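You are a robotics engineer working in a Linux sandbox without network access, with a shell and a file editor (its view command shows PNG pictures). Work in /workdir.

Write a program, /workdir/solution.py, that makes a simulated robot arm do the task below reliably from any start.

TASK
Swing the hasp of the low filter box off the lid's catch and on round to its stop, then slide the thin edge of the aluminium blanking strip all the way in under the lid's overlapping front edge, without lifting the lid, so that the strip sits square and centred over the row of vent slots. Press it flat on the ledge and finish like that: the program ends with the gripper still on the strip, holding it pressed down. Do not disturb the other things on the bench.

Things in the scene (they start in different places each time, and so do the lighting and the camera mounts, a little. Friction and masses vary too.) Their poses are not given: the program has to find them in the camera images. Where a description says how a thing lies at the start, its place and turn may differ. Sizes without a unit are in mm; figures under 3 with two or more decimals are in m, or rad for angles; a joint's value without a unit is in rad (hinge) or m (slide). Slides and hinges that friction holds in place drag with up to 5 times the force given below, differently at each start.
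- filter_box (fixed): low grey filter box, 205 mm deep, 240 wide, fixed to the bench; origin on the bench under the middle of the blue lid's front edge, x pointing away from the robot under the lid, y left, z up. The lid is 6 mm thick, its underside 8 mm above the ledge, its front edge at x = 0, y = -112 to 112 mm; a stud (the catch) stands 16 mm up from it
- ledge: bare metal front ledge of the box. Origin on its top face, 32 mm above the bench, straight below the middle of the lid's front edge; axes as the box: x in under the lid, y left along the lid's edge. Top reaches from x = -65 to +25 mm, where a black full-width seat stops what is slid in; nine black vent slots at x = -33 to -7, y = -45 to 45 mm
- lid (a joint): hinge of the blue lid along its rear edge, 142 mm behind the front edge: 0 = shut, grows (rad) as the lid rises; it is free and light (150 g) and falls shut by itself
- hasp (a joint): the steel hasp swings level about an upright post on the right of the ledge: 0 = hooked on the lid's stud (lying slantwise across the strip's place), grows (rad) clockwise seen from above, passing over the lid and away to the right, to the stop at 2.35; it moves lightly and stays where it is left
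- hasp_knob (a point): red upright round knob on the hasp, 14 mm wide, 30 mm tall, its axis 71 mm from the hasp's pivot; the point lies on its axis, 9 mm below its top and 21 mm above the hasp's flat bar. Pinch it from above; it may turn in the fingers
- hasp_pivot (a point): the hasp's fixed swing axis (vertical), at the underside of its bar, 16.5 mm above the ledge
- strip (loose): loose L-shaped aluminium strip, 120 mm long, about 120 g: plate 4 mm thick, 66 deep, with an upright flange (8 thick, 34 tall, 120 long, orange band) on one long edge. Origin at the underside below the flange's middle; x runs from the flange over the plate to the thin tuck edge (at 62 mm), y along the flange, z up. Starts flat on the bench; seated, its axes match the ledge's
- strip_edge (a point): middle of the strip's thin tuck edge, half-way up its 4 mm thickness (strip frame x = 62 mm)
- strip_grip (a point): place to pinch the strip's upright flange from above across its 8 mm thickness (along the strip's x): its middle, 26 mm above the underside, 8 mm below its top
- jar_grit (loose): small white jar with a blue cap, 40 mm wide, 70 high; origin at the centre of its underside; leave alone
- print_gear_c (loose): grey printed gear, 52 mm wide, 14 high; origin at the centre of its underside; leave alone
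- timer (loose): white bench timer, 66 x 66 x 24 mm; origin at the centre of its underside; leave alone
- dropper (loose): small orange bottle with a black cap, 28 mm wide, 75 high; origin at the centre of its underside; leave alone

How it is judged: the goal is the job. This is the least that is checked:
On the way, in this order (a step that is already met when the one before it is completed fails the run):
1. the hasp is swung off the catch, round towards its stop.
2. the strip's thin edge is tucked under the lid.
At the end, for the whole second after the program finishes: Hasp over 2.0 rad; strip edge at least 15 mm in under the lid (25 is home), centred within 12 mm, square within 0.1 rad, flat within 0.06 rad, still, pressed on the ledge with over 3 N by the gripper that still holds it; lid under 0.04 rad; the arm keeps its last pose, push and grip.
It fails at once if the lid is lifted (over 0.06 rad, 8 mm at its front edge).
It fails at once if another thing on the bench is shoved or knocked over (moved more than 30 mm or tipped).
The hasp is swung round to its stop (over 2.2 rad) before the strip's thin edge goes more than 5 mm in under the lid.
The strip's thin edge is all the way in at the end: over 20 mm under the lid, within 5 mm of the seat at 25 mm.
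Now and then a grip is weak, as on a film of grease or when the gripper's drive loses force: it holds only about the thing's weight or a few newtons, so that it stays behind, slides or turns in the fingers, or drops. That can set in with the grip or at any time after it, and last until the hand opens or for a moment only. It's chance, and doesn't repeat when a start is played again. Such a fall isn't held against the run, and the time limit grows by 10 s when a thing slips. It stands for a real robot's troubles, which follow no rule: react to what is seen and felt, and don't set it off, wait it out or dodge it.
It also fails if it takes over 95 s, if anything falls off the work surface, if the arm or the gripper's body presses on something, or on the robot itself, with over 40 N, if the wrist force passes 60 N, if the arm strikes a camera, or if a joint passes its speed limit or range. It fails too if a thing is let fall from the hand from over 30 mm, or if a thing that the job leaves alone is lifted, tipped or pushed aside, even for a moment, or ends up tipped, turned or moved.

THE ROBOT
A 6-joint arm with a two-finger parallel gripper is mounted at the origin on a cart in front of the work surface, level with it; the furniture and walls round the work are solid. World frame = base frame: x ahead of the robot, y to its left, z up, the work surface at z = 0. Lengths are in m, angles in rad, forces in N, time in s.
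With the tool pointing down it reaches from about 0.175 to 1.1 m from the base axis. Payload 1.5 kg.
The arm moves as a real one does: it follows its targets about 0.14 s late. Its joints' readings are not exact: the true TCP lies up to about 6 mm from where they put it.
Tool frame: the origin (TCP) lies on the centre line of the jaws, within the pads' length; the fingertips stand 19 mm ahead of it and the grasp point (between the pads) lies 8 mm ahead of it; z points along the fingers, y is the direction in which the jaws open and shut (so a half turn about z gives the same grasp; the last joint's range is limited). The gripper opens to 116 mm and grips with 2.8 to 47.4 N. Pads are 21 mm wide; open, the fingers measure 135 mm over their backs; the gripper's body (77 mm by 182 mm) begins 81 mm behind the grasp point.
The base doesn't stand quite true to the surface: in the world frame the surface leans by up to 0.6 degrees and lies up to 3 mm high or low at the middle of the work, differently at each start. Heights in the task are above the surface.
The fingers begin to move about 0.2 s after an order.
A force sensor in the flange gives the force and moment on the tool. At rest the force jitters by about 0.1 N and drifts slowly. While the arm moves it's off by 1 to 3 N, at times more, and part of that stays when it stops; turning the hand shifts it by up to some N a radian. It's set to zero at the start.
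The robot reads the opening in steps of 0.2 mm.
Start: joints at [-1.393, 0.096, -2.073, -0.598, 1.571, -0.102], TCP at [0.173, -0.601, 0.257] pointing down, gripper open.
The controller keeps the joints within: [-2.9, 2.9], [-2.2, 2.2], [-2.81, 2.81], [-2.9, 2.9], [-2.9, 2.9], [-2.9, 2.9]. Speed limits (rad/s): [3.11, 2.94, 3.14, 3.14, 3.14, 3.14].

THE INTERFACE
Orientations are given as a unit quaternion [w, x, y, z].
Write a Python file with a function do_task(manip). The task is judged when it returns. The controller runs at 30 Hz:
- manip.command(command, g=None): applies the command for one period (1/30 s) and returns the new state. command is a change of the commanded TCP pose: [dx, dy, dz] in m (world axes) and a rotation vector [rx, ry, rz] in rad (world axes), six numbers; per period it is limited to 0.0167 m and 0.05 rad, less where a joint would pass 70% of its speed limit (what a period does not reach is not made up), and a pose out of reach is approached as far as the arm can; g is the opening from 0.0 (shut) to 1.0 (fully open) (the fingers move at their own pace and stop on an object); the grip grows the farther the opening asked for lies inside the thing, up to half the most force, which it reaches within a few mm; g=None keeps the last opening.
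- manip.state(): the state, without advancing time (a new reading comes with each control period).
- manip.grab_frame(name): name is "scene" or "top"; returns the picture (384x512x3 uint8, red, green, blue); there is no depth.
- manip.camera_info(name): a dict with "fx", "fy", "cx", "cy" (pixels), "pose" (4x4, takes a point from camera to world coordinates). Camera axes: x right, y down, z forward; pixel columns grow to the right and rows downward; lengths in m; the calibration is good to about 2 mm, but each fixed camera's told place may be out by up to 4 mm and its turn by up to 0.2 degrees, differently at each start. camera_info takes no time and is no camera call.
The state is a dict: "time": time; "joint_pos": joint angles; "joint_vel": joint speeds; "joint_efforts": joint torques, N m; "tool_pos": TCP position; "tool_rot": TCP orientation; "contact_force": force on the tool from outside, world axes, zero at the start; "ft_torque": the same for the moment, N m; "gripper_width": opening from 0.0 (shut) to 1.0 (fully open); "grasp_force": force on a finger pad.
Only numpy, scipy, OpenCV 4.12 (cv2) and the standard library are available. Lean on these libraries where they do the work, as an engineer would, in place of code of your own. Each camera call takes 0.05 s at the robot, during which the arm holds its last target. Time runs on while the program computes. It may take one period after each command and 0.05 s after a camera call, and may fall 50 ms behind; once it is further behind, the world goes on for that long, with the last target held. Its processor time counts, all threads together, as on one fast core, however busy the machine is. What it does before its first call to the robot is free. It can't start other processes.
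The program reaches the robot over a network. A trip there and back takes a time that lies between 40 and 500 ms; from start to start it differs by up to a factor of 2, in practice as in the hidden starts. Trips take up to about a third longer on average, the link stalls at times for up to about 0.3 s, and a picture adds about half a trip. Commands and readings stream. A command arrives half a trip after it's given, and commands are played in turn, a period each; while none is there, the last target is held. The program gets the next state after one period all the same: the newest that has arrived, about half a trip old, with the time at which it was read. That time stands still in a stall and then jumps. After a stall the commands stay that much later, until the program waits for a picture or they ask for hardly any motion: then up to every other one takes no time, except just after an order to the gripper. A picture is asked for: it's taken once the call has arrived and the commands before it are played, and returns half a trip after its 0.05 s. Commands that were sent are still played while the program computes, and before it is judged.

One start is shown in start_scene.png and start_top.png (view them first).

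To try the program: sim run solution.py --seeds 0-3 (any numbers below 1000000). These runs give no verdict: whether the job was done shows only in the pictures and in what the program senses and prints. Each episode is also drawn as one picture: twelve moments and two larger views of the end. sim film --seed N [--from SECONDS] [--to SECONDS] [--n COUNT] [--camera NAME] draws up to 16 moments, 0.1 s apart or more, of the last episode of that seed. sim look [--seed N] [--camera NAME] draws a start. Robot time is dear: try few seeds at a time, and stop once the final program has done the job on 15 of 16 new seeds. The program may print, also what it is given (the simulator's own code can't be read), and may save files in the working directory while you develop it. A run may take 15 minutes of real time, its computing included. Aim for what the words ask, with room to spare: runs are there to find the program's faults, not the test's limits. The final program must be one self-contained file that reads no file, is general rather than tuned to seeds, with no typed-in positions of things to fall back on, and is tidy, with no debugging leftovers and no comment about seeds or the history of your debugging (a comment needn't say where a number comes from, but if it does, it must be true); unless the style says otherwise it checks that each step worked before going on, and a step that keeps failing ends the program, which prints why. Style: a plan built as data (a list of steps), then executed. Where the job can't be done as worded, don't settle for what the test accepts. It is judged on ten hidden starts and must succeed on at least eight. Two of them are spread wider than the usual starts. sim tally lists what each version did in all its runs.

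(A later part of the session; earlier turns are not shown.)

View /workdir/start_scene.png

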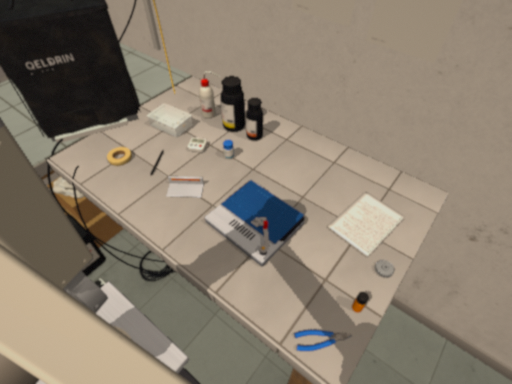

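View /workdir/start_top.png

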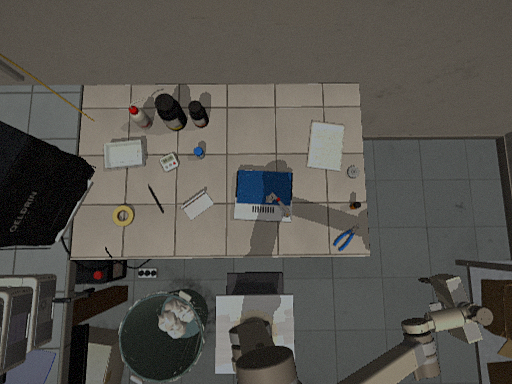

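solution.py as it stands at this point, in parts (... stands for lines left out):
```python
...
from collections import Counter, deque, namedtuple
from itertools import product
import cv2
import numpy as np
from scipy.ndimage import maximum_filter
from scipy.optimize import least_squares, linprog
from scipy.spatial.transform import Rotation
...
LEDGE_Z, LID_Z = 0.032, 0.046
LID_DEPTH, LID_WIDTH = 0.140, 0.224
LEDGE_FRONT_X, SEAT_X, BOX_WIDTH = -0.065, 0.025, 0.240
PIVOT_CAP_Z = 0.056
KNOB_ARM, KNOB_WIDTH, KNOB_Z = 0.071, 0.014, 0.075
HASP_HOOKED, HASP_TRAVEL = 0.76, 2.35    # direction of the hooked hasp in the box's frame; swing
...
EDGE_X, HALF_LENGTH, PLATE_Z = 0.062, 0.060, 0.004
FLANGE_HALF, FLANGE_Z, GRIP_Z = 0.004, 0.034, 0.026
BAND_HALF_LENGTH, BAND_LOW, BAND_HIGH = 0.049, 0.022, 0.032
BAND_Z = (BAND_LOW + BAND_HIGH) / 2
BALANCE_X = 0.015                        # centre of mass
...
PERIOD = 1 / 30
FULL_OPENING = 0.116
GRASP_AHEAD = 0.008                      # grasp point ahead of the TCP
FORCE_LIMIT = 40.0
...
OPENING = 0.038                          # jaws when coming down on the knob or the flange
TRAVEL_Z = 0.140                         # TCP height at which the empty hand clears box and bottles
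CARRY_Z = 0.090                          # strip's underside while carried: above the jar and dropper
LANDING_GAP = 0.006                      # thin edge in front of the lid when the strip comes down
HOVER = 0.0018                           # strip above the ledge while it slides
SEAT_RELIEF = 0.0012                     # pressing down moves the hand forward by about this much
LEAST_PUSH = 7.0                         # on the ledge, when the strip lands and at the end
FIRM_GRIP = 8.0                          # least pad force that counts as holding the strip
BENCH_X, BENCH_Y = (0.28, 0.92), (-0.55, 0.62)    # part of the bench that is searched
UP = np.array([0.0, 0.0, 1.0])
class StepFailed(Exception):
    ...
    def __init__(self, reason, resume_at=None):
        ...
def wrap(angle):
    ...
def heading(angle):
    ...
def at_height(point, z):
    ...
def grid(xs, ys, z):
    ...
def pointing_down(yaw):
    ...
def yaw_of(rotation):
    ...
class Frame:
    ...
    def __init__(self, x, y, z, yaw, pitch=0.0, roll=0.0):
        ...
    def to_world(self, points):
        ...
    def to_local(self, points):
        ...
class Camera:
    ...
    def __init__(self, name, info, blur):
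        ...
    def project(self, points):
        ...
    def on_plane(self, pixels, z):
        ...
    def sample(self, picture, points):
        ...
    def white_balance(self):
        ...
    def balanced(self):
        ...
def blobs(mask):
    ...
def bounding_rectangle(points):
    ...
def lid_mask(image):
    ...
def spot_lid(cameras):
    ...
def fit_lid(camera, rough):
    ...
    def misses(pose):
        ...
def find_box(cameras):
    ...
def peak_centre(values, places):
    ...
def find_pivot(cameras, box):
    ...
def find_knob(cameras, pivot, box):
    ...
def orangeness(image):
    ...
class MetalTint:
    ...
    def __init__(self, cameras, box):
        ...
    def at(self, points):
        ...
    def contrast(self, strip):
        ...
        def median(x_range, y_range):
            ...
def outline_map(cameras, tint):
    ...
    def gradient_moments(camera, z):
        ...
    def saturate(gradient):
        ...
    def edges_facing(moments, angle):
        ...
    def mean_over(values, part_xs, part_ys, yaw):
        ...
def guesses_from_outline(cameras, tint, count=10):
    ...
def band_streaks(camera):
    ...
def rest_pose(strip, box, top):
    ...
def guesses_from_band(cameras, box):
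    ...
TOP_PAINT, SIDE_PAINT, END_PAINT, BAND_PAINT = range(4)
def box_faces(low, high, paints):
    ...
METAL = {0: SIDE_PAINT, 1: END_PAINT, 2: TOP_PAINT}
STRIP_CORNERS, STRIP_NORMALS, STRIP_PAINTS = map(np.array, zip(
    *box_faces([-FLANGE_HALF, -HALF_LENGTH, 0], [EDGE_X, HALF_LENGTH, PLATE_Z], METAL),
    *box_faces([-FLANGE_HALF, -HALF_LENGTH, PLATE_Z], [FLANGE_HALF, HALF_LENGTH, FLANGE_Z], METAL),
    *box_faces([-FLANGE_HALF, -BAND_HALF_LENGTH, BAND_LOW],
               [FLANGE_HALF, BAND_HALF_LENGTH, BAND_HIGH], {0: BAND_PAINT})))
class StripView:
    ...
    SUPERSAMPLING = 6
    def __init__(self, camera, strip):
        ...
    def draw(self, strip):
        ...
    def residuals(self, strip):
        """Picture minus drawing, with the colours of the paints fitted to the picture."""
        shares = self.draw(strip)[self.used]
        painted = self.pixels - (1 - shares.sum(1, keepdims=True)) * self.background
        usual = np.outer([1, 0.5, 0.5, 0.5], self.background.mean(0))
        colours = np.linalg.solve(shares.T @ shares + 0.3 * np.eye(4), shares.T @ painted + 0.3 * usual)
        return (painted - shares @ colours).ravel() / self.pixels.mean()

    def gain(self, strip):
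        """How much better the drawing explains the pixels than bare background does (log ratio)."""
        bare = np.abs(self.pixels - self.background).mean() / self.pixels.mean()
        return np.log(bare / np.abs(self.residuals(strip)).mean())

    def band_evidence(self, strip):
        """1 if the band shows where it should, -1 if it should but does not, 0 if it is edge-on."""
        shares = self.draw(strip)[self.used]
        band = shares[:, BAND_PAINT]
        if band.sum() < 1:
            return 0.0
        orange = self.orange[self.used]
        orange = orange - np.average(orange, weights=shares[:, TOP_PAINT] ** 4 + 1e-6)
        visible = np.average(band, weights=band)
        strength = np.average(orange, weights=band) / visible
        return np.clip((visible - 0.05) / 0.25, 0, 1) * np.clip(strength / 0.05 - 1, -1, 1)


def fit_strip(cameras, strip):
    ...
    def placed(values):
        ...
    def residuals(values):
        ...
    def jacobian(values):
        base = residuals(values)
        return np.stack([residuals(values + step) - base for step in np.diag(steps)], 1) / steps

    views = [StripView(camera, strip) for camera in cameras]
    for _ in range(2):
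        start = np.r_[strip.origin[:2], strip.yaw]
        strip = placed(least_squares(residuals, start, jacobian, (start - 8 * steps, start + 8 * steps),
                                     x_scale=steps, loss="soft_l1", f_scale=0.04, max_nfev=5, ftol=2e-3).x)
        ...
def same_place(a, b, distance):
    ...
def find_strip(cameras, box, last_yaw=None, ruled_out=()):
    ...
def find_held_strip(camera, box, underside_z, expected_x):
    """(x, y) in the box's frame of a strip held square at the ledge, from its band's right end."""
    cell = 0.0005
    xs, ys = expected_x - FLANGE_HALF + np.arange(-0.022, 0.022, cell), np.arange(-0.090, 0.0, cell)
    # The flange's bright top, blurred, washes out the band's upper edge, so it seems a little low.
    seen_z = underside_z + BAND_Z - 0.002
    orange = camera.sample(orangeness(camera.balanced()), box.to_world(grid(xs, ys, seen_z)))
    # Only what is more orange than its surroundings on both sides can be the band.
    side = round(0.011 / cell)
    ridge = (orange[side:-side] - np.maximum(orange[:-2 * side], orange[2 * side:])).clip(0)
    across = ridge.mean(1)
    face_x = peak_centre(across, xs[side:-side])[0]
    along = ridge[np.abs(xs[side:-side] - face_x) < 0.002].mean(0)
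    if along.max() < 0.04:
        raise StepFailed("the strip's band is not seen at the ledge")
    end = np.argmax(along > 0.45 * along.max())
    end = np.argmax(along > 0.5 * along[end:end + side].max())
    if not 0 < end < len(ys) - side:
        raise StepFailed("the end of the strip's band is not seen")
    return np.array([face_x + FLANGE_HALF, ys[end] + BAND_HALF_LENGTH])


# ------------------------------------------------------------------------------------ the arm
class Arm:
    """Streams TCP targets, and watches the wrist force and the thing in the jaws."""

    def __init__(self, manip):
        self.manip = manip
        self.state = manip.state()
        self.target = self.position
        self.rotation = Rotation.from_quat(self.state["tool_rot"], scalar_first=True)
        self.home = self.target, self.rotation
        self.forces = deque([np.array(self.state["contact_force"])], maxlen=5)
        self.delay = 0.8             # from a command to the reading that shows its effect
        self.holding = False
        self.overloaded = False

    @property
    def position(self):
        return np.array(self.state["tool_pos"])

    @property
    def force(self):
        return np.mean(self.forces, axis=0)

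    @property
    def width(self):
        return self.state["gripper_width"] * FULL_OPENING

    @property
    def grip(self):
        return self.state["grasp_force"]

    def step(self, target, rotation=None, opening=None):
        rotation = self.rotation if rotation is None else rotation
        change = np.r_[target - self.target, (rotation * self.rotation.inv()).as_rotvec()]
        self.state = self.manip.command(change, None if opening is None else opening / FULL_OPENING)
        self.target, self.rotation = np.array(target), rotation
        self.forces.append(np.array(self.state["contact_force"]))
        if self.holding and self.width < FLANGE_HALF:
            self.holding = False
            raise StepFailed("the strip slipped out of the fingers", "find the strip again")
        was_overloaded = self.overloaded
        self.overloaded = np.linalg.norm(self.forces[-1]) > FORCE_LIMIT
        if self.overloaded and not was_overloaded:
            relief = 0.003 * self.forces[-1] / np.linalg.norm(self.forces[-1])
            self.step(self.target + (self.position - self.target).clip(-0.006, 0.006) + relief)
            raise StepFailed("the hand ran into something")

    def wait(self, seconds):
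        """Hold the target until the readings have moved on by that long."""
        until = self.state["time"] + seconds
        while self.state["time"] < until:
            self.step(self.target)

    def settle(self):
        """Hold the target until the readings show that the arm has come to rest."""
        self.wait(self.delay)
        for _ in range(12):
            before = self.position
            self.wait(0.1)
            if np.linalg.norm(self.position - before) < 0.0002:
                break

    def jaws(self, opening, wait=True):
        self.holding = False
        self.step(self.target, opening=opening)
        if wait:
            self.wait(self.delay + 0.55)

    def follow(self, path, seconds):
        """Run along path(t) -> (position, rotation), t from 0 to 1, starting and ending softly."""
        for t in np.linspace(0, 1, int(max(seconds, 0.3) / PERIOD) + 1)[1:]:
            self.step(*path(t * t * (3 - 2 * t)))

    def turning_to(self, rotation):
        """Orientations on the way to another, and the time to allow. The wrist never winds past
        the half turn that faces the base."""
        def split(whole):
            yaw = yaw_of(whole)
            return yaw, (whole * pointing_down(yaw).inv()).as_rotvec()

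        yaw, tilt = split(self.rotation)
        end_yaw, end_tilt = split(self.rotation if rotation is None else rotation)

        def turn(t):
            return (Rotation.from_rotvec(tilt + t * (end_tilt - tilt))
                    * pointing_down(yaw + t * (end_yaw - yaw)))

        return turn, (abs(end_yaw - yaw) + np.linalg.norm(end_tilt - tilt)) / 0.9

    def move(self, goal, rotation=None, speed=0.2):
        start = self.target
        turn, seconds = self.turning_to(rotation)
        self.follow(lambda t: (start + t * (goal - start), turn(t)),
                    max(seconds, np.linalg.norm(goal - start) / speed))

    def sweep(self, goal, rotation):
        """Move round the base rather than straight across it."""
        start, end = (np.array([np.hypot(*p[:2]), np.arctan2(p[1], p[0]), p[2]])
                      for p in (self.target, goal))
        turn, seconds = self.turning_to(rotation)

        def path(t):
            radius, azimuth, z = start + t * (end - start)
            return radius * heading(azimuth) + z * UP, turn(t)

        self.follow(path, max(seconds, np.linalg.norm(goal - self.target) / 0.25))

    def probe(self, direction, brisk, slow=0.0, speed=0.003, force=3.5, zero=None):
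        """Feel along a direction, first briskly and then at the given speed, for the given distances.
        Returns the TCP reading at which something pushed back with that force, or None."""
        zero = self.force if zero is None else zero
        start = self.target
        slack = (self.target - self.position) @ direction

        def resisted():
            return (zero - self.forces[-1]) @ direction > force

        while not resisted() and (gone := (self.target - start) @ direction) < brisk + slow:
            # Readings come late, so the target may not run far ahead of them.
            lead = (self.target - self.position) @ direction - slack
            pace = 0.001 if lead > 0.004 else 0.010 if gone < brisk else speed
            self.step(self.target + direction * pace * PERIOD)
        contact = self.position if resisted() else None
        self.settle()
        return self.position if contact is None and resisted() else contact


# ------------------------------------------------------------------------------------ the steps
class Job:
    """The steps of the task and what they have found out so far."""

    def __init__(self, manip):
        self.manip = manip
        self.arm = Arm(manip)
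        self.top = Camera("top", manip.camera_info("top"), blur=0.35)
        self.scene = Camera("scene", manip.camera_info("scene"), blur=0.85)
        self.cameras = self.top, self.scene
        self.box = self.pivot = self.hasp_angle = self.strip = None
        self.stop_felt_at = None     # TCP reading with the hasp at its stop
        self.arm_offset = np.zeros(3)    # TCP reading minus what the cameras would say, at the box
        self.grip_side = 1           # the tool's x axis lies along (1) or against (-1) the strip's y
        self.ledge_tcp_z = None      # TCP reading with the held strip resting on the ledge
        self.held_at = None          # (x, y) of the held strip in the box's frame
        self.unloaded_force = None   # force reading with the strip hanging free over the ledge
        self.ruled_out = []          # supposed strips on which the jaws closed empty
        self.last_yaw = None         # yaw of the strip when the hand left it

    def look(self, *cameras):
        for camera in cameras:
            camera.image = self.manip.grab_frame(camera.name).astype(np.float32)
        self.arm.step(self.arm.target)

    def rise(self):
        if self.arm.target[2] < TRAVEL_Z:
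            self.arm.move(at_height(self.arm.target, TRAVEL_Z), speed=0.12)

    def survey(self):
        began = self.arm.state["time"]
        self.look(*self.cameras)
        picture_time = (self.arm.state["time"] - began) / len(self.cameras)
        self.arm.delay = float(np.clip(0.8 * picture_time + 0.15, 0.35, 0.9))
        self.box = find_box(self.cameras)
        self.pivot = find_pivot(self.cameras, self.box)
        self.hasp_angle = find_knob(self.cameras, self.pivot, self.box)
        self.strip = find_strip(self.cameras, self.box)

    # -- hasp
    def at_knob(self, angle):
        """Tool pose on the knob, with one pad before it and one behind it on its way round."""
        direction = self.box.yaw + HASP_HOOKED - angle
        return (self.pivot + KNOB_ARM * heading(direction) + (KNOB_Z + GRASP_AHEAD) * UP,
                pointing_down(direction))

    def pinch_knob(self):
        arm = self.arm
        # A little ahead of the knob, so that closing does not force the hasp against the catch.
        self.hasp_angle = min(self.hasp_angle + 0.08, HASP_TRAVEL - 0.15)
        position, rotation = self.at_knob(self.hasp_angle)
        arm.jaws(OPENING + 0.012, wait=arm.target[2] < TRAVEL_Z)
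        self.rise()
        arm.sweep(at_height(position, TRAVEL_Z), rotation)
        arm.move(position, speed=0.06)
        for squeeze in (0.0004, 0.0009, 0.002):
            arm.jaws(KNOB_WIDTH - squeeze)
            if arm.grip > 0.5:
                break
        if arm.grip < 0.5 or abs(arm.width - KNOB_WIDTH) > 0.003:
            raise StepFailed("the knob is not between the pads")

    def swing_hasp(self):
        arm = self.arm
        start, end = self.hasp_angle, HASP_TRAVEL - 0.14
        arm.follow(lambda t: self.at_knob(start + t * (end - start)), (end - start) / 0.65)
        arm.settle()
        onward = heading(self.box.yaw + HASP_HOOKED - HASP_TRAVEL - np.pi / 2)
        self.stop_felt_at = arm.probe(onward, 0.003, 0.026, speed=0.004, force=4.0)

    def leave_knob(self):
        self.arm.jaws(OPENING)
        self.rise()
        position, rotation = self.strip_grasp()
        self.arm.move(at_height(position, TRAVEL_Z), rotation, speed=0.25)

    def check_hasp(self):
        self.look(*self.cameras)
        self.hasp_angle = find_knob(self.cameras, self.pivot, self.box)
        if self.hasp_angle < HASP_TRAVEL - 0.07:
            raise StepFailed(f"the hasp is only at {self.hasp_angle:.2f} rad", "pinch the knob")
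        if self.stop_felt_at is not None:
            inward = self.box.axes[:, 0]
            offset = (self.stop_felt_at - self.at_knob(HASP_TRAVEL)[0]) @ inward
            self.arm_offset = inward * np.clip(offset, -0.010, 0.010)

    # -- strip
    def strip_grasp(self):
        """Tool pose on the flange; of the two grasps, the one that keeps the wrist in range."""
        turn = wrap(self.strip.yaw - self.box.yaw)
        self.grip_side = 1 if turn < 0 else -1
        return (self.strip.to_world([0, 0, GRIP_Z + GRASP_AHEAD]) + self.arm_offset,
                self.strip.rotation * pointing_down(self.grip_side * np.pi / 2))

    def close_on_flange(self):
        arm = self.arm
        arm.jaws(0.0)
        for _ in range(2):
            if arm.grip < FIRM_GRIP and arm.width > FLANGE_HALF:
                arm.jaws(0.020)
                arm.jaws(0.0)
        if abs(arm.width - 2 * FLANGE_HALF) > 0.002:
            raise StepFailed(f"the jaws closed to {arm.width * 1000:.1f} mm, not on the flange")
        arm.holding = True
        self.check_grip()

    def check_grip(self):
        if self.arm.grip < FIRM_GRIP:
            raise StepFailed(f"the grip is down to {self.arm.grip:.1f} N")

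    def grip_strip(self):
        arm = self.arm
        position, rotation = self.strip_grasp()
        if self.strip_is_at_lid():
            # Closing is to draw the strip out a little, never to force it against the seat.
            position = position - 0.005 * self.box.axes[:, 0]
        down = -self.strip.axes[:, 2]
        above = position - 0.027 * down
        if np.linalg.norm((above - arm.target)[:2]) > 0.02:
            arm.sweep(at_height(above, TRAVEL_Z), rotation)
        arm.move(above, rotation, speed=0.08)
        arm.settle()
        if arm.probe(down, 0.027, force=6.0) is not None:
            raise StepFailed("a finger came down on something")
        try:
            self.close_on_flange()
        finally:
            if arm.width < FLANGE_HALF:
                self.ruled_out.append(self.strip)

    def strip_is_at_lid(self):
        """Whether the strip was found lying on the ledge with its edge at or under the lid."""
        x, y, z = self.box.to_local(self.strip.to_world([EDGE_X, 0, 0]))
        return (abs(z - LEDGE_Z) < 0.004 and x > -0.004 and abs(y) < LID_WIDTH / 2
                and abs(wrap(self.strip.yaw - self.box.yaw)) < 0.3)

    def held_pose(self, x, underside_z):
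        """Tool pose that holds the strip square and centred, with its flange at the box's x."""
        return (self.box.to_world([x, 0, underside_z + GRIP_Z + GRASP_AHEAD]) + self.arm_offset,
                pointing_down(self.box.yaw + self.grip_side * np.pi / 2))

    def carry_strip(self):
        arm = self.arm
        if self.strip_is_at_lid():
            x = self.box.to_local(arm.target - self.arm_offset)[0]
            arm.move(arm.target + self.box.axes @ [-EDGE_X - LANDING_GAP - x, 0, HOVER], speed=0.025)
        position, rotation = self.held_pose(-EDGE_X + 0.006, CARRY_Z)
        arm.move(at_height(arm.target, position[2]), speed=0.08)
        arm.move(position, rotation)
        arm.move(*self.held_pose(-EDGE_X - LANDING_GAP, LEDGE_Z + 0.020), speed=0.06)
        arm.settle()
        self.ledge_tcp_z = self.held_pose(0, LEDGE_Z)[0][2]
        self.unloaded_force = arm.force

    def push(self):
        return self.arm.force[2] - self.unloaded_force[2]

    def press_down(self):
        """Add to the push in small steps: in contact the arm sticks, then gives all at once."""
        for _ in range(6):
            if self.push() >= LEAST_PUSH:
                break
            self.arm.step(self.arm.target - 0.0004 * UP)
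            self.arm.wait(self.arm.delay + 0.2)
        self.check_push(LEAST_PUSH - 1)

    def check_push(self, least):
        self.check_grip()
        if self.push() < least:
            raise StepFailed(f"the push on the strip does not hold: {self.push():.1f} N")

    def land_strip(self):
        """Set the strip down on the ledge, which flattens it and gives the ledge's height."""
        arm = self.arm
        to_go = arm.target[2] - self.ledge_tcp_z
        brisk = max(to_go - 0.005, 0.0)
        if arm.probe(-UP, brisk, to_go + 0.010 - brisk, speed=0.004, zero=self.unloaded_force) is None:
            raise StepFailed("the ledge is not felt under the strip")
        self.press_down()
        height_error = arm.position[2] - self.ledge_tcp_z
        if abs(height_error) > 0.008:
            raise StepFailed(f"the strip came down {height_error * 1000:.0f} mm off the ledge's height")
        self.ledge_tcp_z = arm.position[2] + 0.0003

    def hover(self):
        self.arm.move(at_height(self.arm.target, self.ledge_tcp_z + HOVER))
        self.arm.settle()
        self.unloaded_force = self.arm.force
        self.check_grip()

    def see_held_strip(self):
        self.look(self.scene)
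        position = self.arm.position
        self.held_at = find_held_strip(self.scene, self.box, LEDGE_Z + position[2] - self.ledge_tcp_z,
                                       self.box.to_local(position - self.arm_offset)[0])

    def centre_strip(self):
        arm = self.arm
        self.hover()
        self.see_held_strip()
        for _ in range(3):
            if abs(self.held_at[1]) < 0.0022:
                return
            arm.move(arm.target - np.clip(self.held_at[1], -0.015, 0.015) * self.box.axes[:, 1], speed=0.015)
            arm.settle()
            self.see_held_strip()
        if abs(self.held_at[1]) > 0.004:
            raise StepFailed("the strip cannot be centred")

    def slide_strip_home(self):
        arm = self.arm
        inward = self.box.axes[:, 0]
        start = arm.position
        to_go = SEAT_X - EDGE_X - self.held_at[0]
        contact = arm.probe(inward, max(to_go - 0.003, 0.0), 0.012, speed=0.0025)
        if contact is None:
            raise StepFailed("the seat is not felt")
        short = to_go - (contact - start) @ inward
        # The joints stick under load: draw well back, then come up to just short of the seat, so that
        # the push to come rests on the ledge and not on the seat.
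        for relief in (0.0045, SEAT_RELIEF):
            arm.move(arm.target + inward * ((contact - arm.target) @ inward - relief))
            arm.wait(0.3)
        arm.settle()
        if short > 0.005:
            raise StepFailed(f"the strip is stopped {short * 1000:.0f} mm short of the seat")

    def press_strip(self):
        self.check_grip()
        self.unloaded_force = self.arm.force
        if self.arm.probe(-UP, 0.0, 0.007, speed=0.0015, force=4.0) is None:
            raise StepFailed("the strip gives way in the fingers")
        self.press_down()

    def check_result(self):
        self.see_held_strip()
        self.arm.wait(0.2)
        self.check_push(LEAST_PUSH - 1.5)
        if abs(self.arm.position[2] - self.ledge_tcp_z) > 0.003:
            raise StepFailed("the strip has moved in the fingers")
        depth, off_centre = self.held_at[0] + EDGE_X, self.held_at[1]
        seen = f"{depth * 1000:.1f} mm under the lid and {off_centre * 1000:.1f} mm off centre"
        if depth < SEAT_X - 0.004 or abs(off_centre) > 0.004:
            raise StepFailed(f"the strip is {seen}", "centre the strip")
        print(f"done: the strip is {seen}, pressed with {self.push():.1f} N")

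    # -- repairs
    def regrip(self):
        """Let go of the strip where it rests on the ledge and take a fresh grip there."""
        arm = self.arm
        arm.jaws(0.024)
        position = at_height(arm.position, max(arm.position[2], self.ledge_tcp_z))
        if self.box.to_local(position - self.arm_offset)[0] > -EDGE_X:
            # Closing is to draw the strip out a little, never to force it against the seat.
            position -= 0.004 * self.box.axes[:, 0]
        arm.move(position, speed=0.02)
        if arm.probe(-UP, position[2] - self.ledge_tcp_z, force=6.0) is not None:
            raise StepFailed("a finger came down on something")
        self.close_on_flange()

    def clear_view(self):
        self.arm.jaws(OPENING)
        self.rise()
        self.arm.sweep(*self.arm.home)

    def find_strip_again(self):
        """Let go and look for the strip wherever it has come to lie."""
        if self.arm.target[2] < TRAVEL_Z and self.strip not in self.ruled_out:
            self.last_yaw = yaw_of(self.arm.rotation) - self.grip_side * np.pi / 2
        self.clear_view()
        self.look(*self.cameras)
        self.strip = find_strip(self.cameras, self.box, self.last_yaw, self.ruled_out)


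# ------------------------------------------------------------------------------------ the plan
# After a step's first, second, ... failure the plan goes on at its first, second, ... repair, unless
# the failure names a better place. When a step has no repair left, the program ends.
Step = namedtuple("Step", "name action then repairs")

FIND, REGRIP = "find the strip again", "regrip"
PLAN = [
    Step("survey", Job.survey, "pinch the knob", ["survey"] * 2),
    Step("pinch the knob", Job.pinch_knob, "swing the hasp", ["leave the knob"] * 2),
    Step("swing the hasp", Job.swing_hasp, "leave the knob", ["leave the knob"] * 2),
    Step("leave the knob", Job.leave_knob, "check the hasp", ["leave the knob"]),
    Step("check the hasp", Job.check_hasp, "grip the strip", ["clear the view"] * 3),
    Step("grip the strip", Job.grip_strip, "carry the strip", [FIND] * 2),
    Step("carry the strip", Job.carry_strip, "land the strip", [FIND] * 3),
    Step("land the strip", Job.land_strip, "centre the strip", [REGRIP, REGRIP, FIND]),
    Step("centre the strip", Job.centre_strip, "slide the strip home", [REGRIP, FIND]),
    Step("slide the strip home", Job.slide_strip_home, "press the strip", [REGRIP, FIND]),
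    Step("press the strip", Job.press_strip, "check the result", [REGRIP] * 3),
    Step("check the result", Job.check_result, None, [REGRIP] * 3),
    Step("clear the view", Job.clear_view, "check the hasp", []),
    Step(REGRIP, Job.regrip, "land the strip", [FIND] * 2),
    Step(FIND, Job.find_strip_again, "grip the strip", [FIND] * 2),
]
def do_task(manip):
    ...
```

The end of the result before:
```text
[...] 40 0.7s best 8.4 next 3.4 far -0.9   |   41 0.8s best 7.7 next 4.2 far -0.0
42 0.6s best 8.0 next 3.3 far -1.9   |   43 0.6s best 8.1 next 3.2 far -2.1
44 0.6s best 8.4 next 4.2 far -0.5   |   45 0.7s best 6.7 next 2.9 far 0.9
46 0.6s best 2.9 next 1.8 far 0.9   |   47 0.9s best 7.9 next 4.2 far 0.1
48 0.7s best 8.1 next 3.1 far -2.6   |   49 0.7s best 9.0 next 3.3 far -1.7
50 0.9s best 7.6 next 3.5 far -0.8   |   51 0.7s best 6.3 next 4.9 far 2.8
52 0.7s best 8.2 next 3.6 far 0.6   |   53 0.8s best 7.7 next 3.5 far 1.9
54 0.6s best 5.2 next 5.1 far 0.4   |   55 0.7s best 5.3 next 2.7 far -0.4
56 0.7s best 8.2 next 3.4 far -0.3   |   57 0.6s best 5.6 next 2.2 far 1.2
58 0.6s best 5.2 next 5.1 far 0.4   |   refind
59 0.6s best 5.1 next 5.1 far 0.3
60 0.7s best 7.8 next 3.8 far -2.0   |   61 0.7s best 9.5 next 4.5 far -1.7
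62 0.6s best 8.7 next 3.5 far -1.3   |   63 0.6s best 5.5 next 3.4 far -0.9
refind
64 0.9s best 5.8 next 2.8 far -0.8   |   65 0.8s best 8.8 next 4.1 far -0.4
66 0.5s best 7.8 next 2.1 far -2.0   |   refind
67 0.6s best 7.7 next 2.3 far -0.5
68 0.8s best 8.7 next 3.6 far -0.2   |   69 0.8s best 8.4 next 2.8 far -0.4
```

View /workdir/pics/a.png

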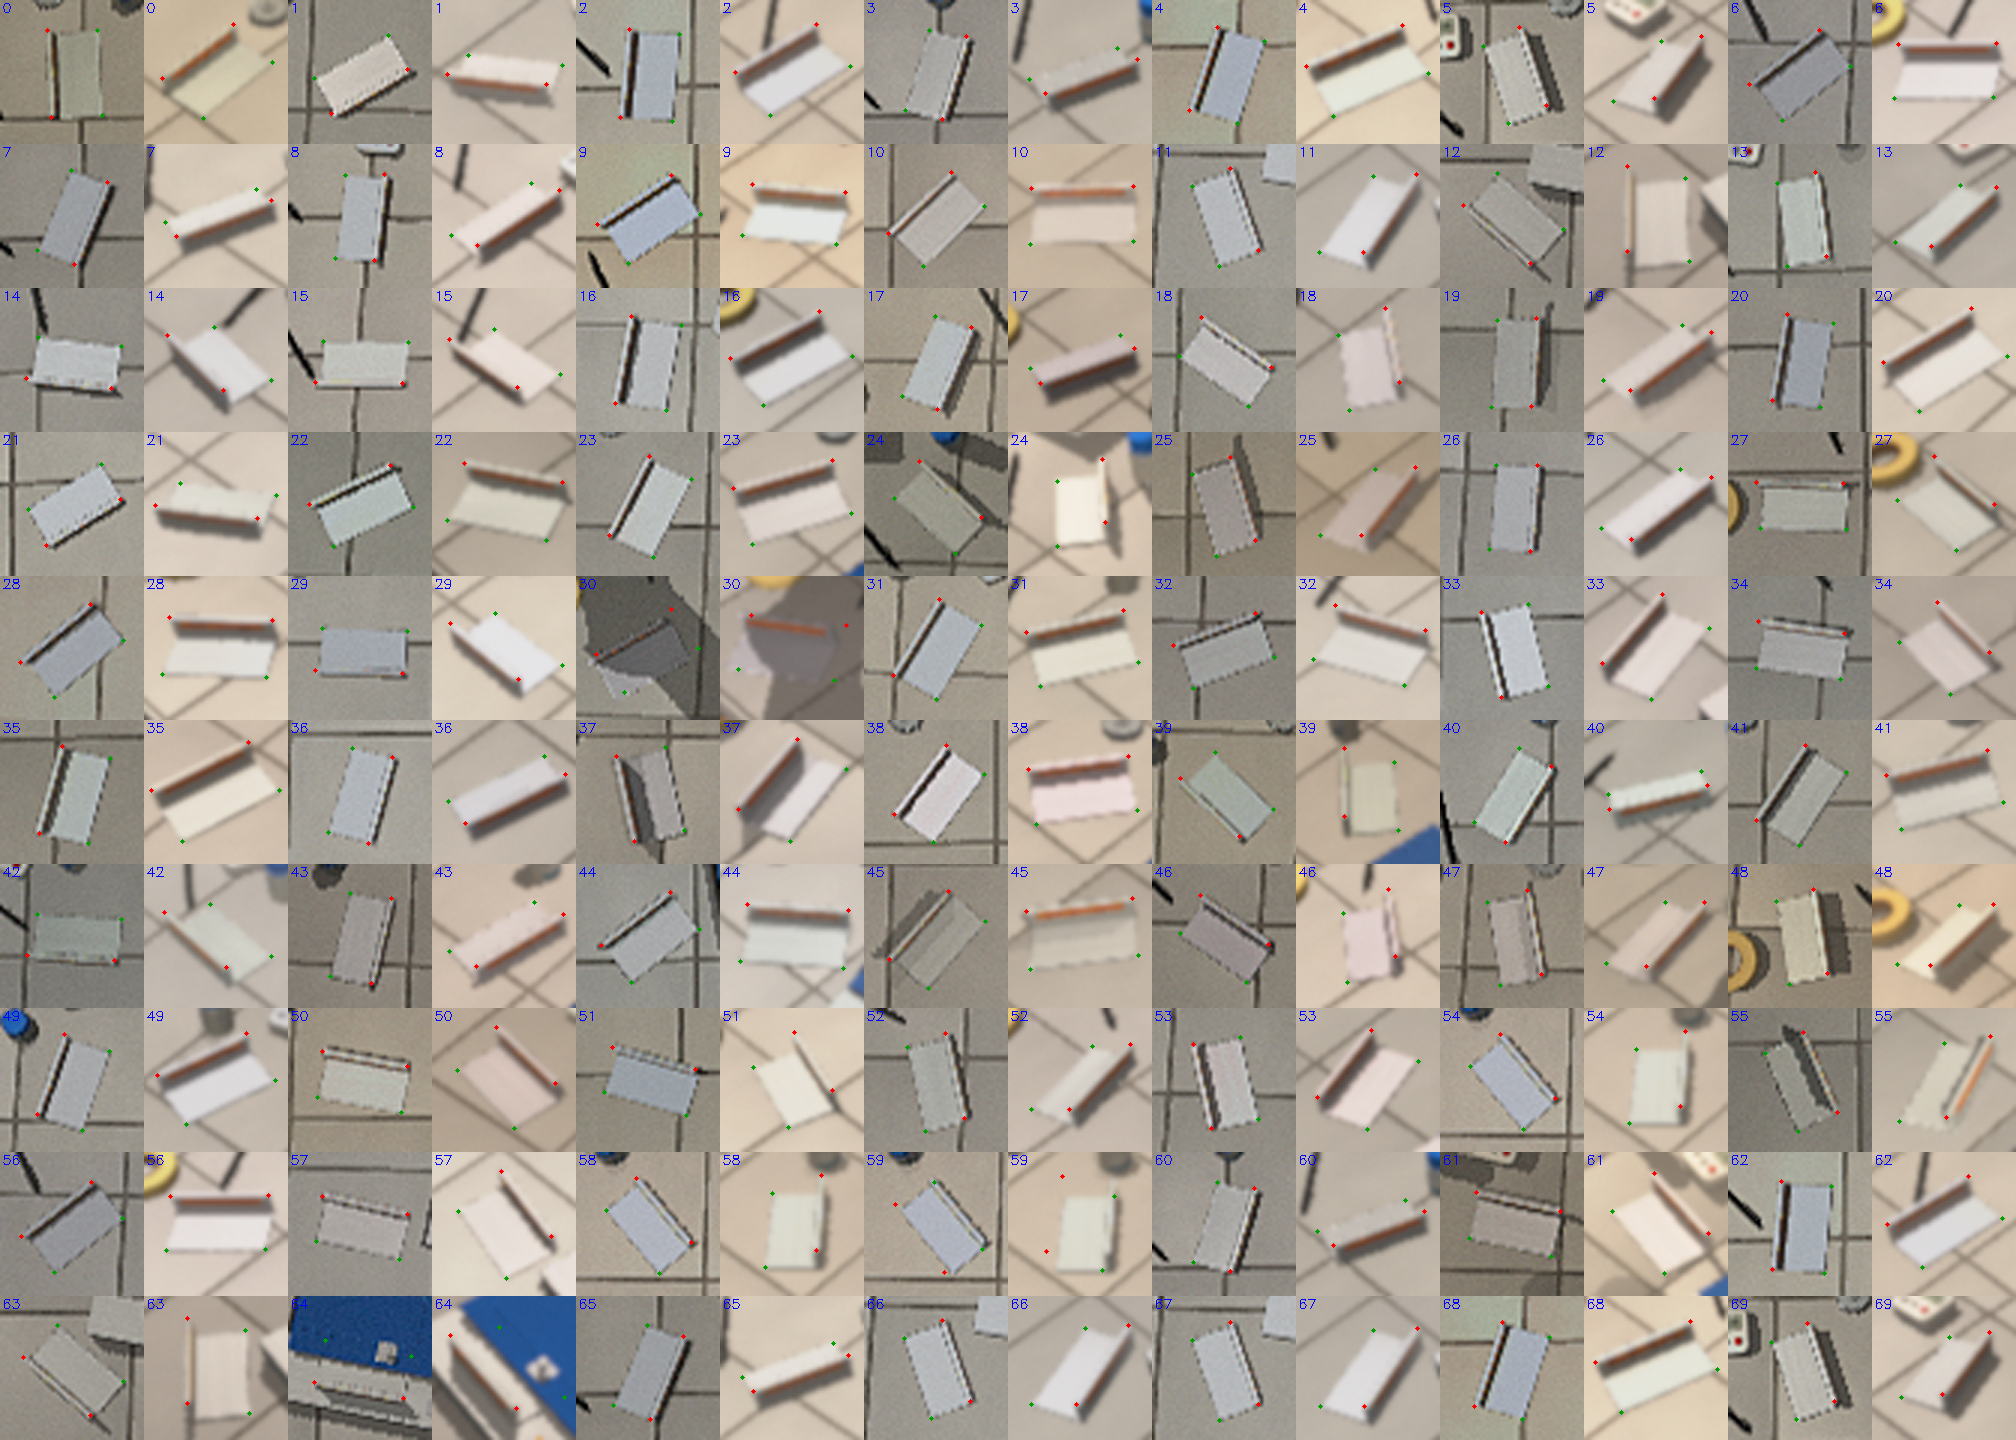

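```bash
cd /workdir; cat > e8.py <<'E'
exec(open('ed.py').read())
rep('''        orange = orange - np.average(orange, weights=shares[:, TOP_PAINT] ** 4 + 1e-6)
        visible = np.average(band, weights=band)
        strength = np.average(orange, weights=band) / visible
        return np.clip((visible - 0.05) / 0.25, 0, 1) * np.clip(strength / 0.05 - 1, -1, 1)
''','''        plate = np.average(orange, weights=shares[:, TOP_PAINT] ** 4 + 1e-6)
        visible = np.average(band, weights=band)
        # It shows if it is more orange than both plate and bench, and is missing if it beats neither.
        strengths = (np.average(orange, weights=band) - [plate, np.median(self.orange)]) / visible
        evidence = np.clip(strengths.min() / 0.05 - 1, 0, 1) + np.clip(strengths.max() / 0.05 - 1, -1, 0)
        return np.clip((visible - 0.05) / 0.25, 0, 1) * evidence
''')
rep('''        return (painted - shares @ colours).ravel() / self.pixels.mean()
''','''        return self.weighed(painted - shares @ colours)

    def weighed(self, differences):
        """Colour differences, with tint counting for more than brightness, which shadows upset."""
        brightness = differences.mean(1, keepdims=True)
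        return (brightness + 4 * (differences - brightness)).ravel() / self.pixels.mean()
''')
rep("np.abs(self.pixels - self.background).mean() / self.pixels.mean()","np.abs(self.weighed(self.pixels - self.background)).mean()")
rep("f_scale=0.04,","f_scale=0.05,")
open('solution.py','w').write(s)
E
python3 e8.py; OMP_NUM_THREADS=1 python3 t4.py | sed 's/ [01]\.[0-9]s best//g' | paste - - 
```

View /workdir/pics/a.png

```text
0 7.9 next 3.5 far -1.2   |   1 8.0 next 3.3 far -0.3	2 8.8 next 3.4 far -1.4   |   3 7.6 next 3.6 far -1.8
4 8.9 next 3.2 far -0.9   |   5 8.3 next 2.8 far -0.0	6 8.1 next 3.3 far -0.3   |   7 8.5 next 3.8 far -0.3
8 8.6 next 3.8 far 0.5   |   9 9.7 next 3.2 far -1.6	10 8.1 next 3.4 far -9.0   |   11 7.4 next 2.2 far -2.0
12 4.3 next 3.0 far -0.9   |   13 9.1 next 3.7 far 1.4	14 5.5 next 3.4 far -1.3   |   15 8.2 next 3.4 far -0.1
16 8.3 next 4.1 far -1.1   |   17 8.6 next 3.5 far -0.1	18 4.7 next 2.9 far 0.0   |   19 7.9 next 3.1 far 1.6
20 8.5 next 3.8 far -0.5   |   21 8.9 next 3.7 far -0.8	22 9.0 next 3.5 far -1.1   |   23 8.3 next 3.8 far -2.1
24 5.4 next 4.1 far -0.6   |   25 8.2 next 2.6 far -1.3	26 9.2 next 3.8 far 0.8   |   27 6.8 next 3.8 far -0.0
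28 8.2 next 3.7 far -0.8   |   29 6.5 next 2.9 far -1.0	30 5.3 next 3.6 far -0.2   |   31 9.1 next 3.3 far -0.4
32 8.1 next 3.2 far -0.4   |   33 9.1 next 3.7 far -2.0	34 7.2 next 2.4 far -0.7   |   35 8.9 next 4.1 far 0.1
36 9.0 next 3.9 far -0.0   |   37 6.1 next 3.7 far -0.3	38 8.2 next 3.7 far 0.0   |   39 3.4 next 2.3 far -0.2
40 8.0 next 3.3 far -1.2   |   41 7.6 next 4.1 far -0.0	42 7.6 next 3.2 far -2.1   |   43 7.8 next 3.3 far -2.2
44 8.3 next 3.9 far -0.5   |   45 6.7 next 3.2 far 0.7	46 3.0 next 1.6 far 0.0   |   47 7.7 next 4.0 far -0.6
48 7.3 next 3.3 far -2.7   |   49 8.8 next 3.2 far -1.2	50 7.3 next 3.2 far -0.8   |   51 5.1 next 3.8 far 0.5
52 7.9 next 3.5 far -0.7   |   53 7.5 next 3.4 far -0.1	54 5.0 next 3.4 far 0.4   |   55 5.4 next 2.9 far 0.0
56 8.0 next 3.3 far -0.3   |   57 5.2 next 2.0 far -0.1	58 5.0 next 3.4 far 0.4   |   refind
59 4.9 next 3.4 far 0.3	60 7.6 next 3.6 far -1.8   |   61 9.0 next 4.4 far -1.3
62 8.7 next 3.4 far -1.6   |   63 4.4 next 3.1 far -1.2	refind
64 5.6 next 2.9 far -1.0   |   65 8.5 next 3.8 far -0.4	66 7.5 next 2.0 far -2.0   |   refind
67 6.8 next 2.1 far -1.3	68 8.9 next 3.2 far 0.3   |   69 8.2 next 2.8 far -0.2
```

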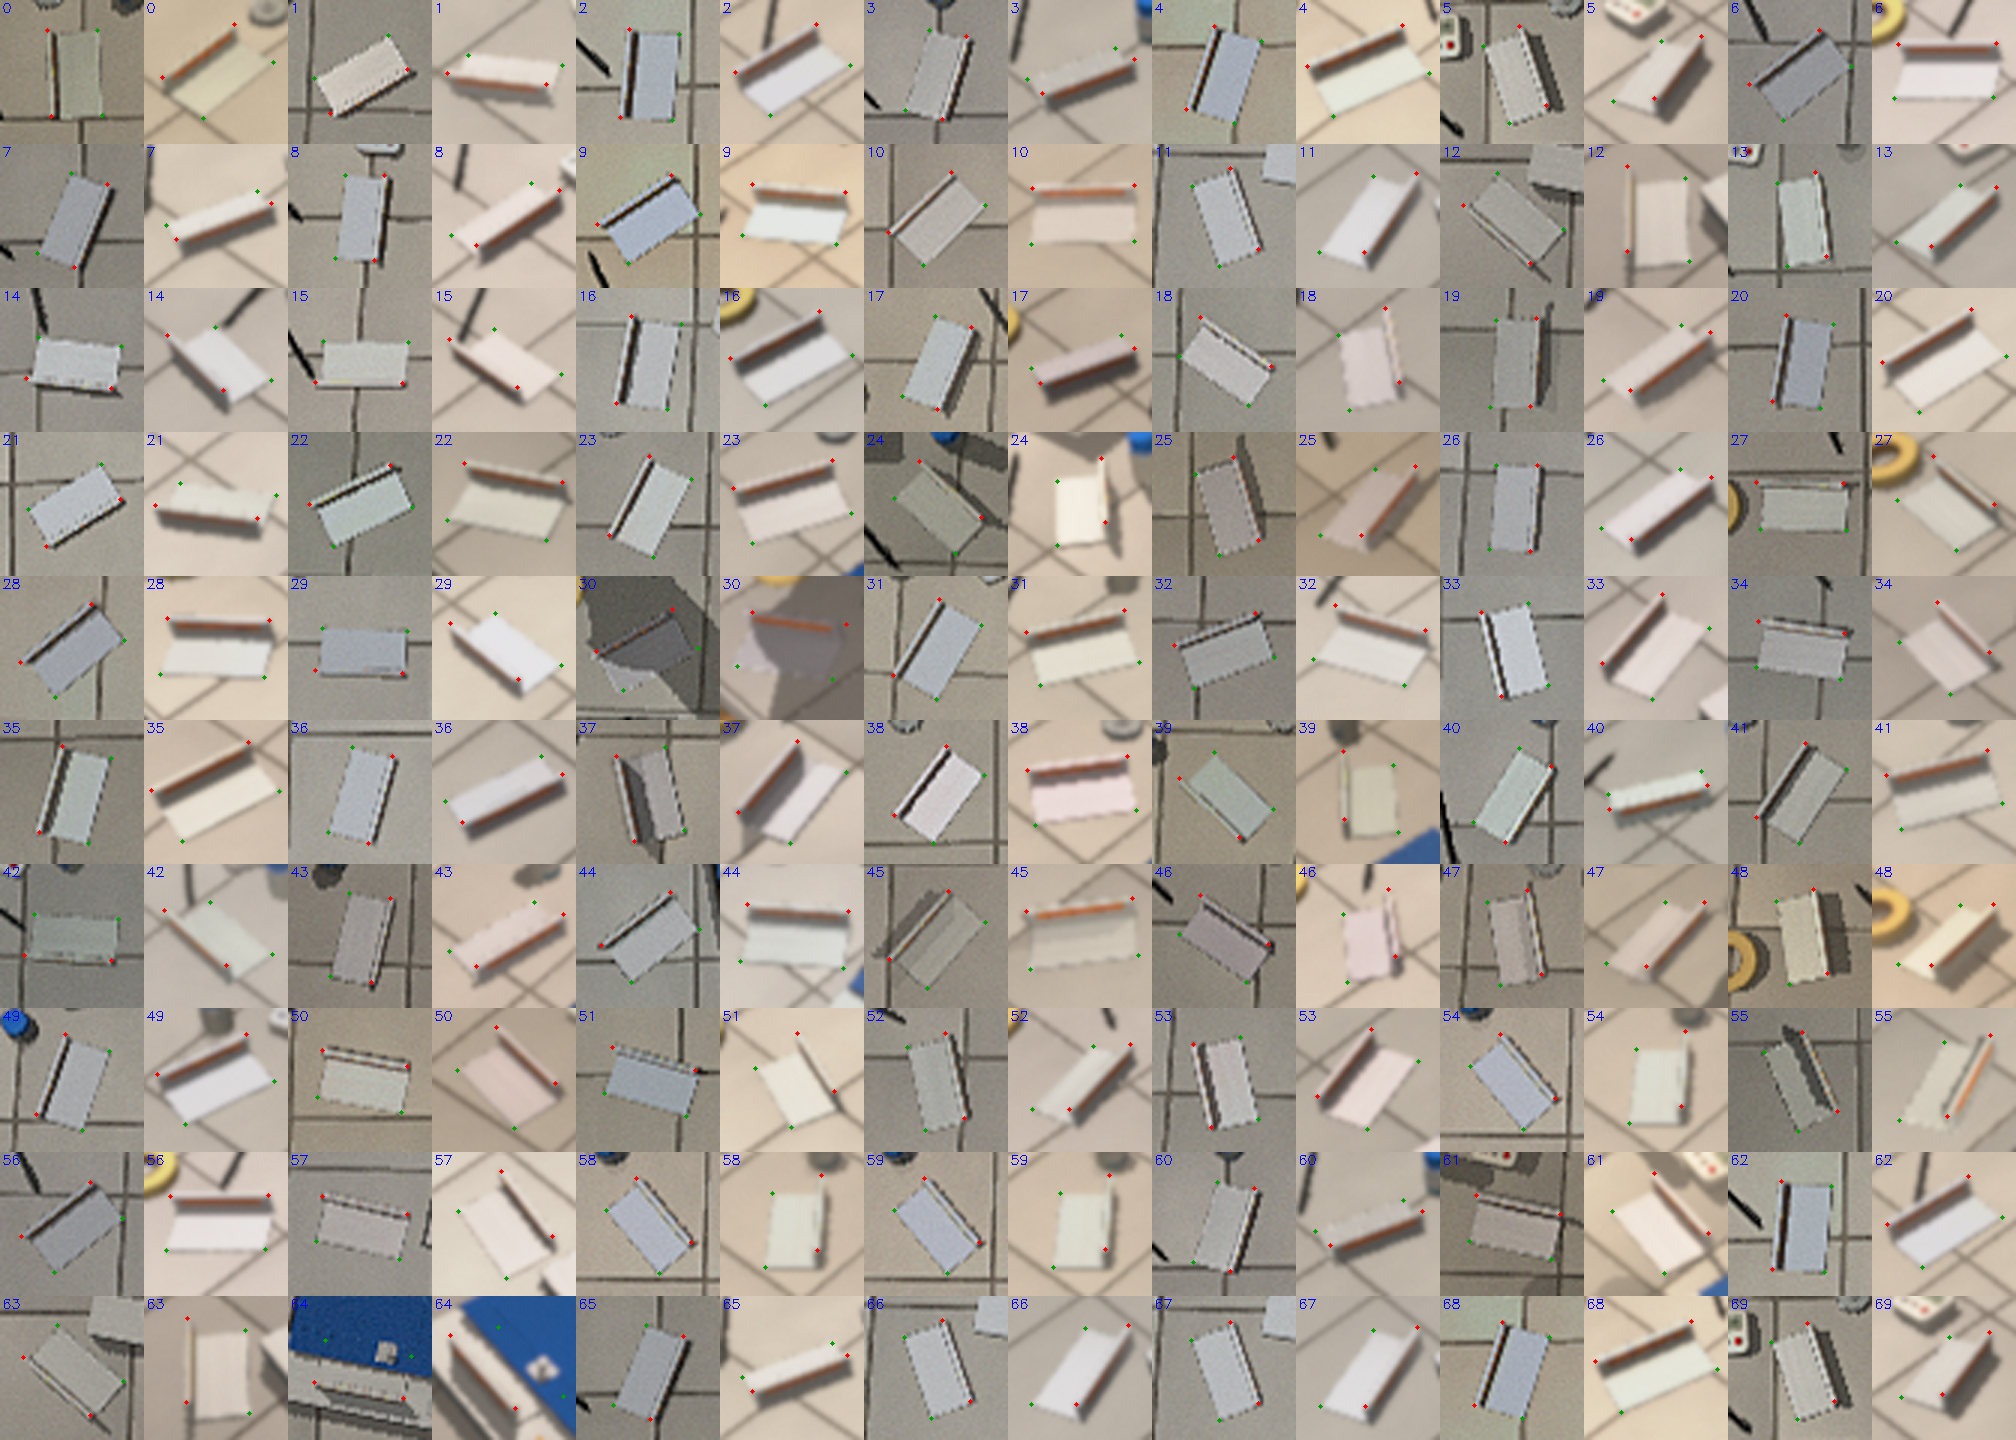

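```bash
cd /workdir; sed -i 's/count=10/count=14/' solution.py; mk(){ cat > hook$1.py <<E
_land=Job.land_strip;_S={}
def _l(j):
    if not _S:
        _S[1]=1;j.arm.move(j.arm.target+j.box.axes@np.array($2),speed=.06);j.arm.settle();j.arm.jaws(.03);raise StepFailed('forced drop',FIND)
    _land(j)
PLAN[:]=[s._replace(action=_l) if s.name=='land the strip' else s for s in PLAN]
E
cat solution.py devtail.py hook$1.py > dev$1.py; }; mk C "[.02,.02,0]"; mk D "[0.,.13,-.014]"; sim run devC.py --seeds 22 | grep -v "leave the"; sim run devD.py --seeds 9| grep -v "leave the"
```

```text
seed 22: ran (44.58 s, 3.4 s of it while the program computed)
  peaks (forces smoothed over 0.04 s; joint_speed as a share of its limit): {'wrist_N': 27.98, 'joint_speed': 0.3}
  printed:
    0.7 survey       [-344.8 -412.5  256.7] F [ 0.  -0.1  0. ] pk 0 w 115.9 g 0 box [ 492.3 -168.2    0. ] 0.06 strip [620.9 171.9   0. ] 2.29 hasp 0.079 delay 0.44
    6.7 pinch the kn [ 21.  -59.1  83.8] F [2.4 2.2 2.7] pk 5 w 13.7 g 22 
    14.0 swing the ha [ -36.1 -170.7   84.4] F [18.1 -7.3 -1.3] pk 30 w 13.7 g 22 
    18.7 check the ha [148.5 331.1 140.8] F [ 2.6 -0.4  0.7] pk 2 w 38.0 g 0 hasp 2.354 off [3.2 0.2 0. ]
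    24.6 grip the str [151.8 331.2  34.7] F [2.2 0.2 0.5] pk 3 w 7.9 g 24 
    29.5 carry the st [-64.7  -0.5  86.8] F [-0.5 -0.1 -1.2] pk 4 w 7.9 g 24 
    31.8 land the str [-44.4  19.3  87. ] F [-0.3  0.1  0.1] pk 3 w 29.9 g 0 
    31.8 s: 'land the strip' failed: forced drop
    36.2 find the str [-344.2 -412.4  257.1] F [ 0.8 -0.5 -0.3] pk 3 w 38.0 g 0 [148.5 331.9   0. ] [131.5   0.    0. ]
    36.2 s: 'find the strip again' failed: the strip is not seen lying on its plate
    39.2 find the str [-344.8 -413.2  257.8] F [0.1 0.1 0. ] pk 0 w 38.0 g 0 [148.5 331.9   0. ] [131.5   0.    0. ]
    39.2 s: 'find the strip again' failed: the strip is not seen lying on its plate
    42.3 find the str [-344.8 -413.2  257.8] F [ 0.1  0.  -0.1] pk 1 w 38.0 g 0 [148.5 331.9   0. ] [131.5   0.    0. ]
    42.3 s: 'find the strip again' failed: the strip is not seen lying on its plate
    giving up: 'find the strip again' keeps failing
    data/r_4923_-1681.pkl
seed 22 drawn, picture: /workdir/pics/film_70_22.png
1 run
seed 9: ran (71.96 s, 1.85 s of it while the program computed)
  peaks (forces smoothed over 0.04 s; joint_speed as a share of its limit): {'wrist_N': 22.87, 'joint_speed': 0.27}
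  printed:
    0.7 survey       [-387.  -587.4  256.7] F [-0.1 -0.1  0. ] pk 0 w 115.9 g 0 box [493.5  25.7   0. ] 0.11 strip [528.7 312.1   0. ] 1.51 hasp 0.100 delay 0.43
    6.3 pinch the kn [ 21.8 -60.7  84. ] F [-2.5  4.3 -0. ] pk 5 w 13.8 g 9 
    14.2 swing the ha [ -40.8 -171.3   84.5] F [ 18.  -11.7  -9.1] pk 23 w 13.8 g 9 
    18.3 check the ha [ 66.1 279.9 140.9] F [-1.1  1.7  0. ] pk 3 w 38.0 g 0 hasp 2.348 off [-1.3 -0.1 -0. ]
    26.6 grip the str [ 64.7 280.5  34.4] F [-1.2  2.6 -0. ] pk 3 w 7.9 g 24 
    30.5 carry the st [-69.   -0.5  87.2] F [-0.2 -0.4 -1.2] pk 4 w 7.9 g 24 
    34.2 land the str [-69.4 129.8  72.8] F [-0.4 -1.1 -0.3] pk 2 w 29.9 g 0 
    34.2 s: 'land the strip' failed: forced drop
    39.8 find the str [-386.4 -587.5  257.3] F [-0.4 -0.7  0.3] pk 2 w 38.0 g 0 [-73.6 206.5   0. ] [4.9 0.  0. ]
    50.1 grip the str [-74.9 206.2  34.5] F [-4.7  1.4 -0.1] pk 6 w 7.9 g 24 
    53.7 carry the st [-69.2  -0.5  86.9] F [-4.4  1.4 -1.5] pk 6 w 7.9 g 24 
    57.5 land the str [-67.6  -0.9  66.9] F [-7.3  1.5 15.9] pk 18 w 7.9 g 24 
    59.0 centre the s [-69.2  -0.4  69.8] F [-4.6  1.8 -1.4] pk 17 w 7.9 g 24 held [[-69.7, 1.0]]
    66.8 slide the st [-37.2  -0.6  69.9] F [-4.4  1.3 -1.5] pk 11 w 7.9 g 24 
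    69.8 press the st [-36.2  -0.7  66.9] F [-8.1  1.4 10.3] pk 13 w 7.9 g 24 
    done: the strip is 25.5 mm under the lid and 0.5 mm off centre, pressed with 11.7 N
    70.4 check the re [-36.2  -0.7  66.9] F [-8.   1.3 10.3] pk 13 w 7.9 g 24 held [[-36.5, 0.5]]
    data/r_4935_256.pkl
seed 9 drawn, picture: /workdir/pics/film_71_9.png
1 run
```

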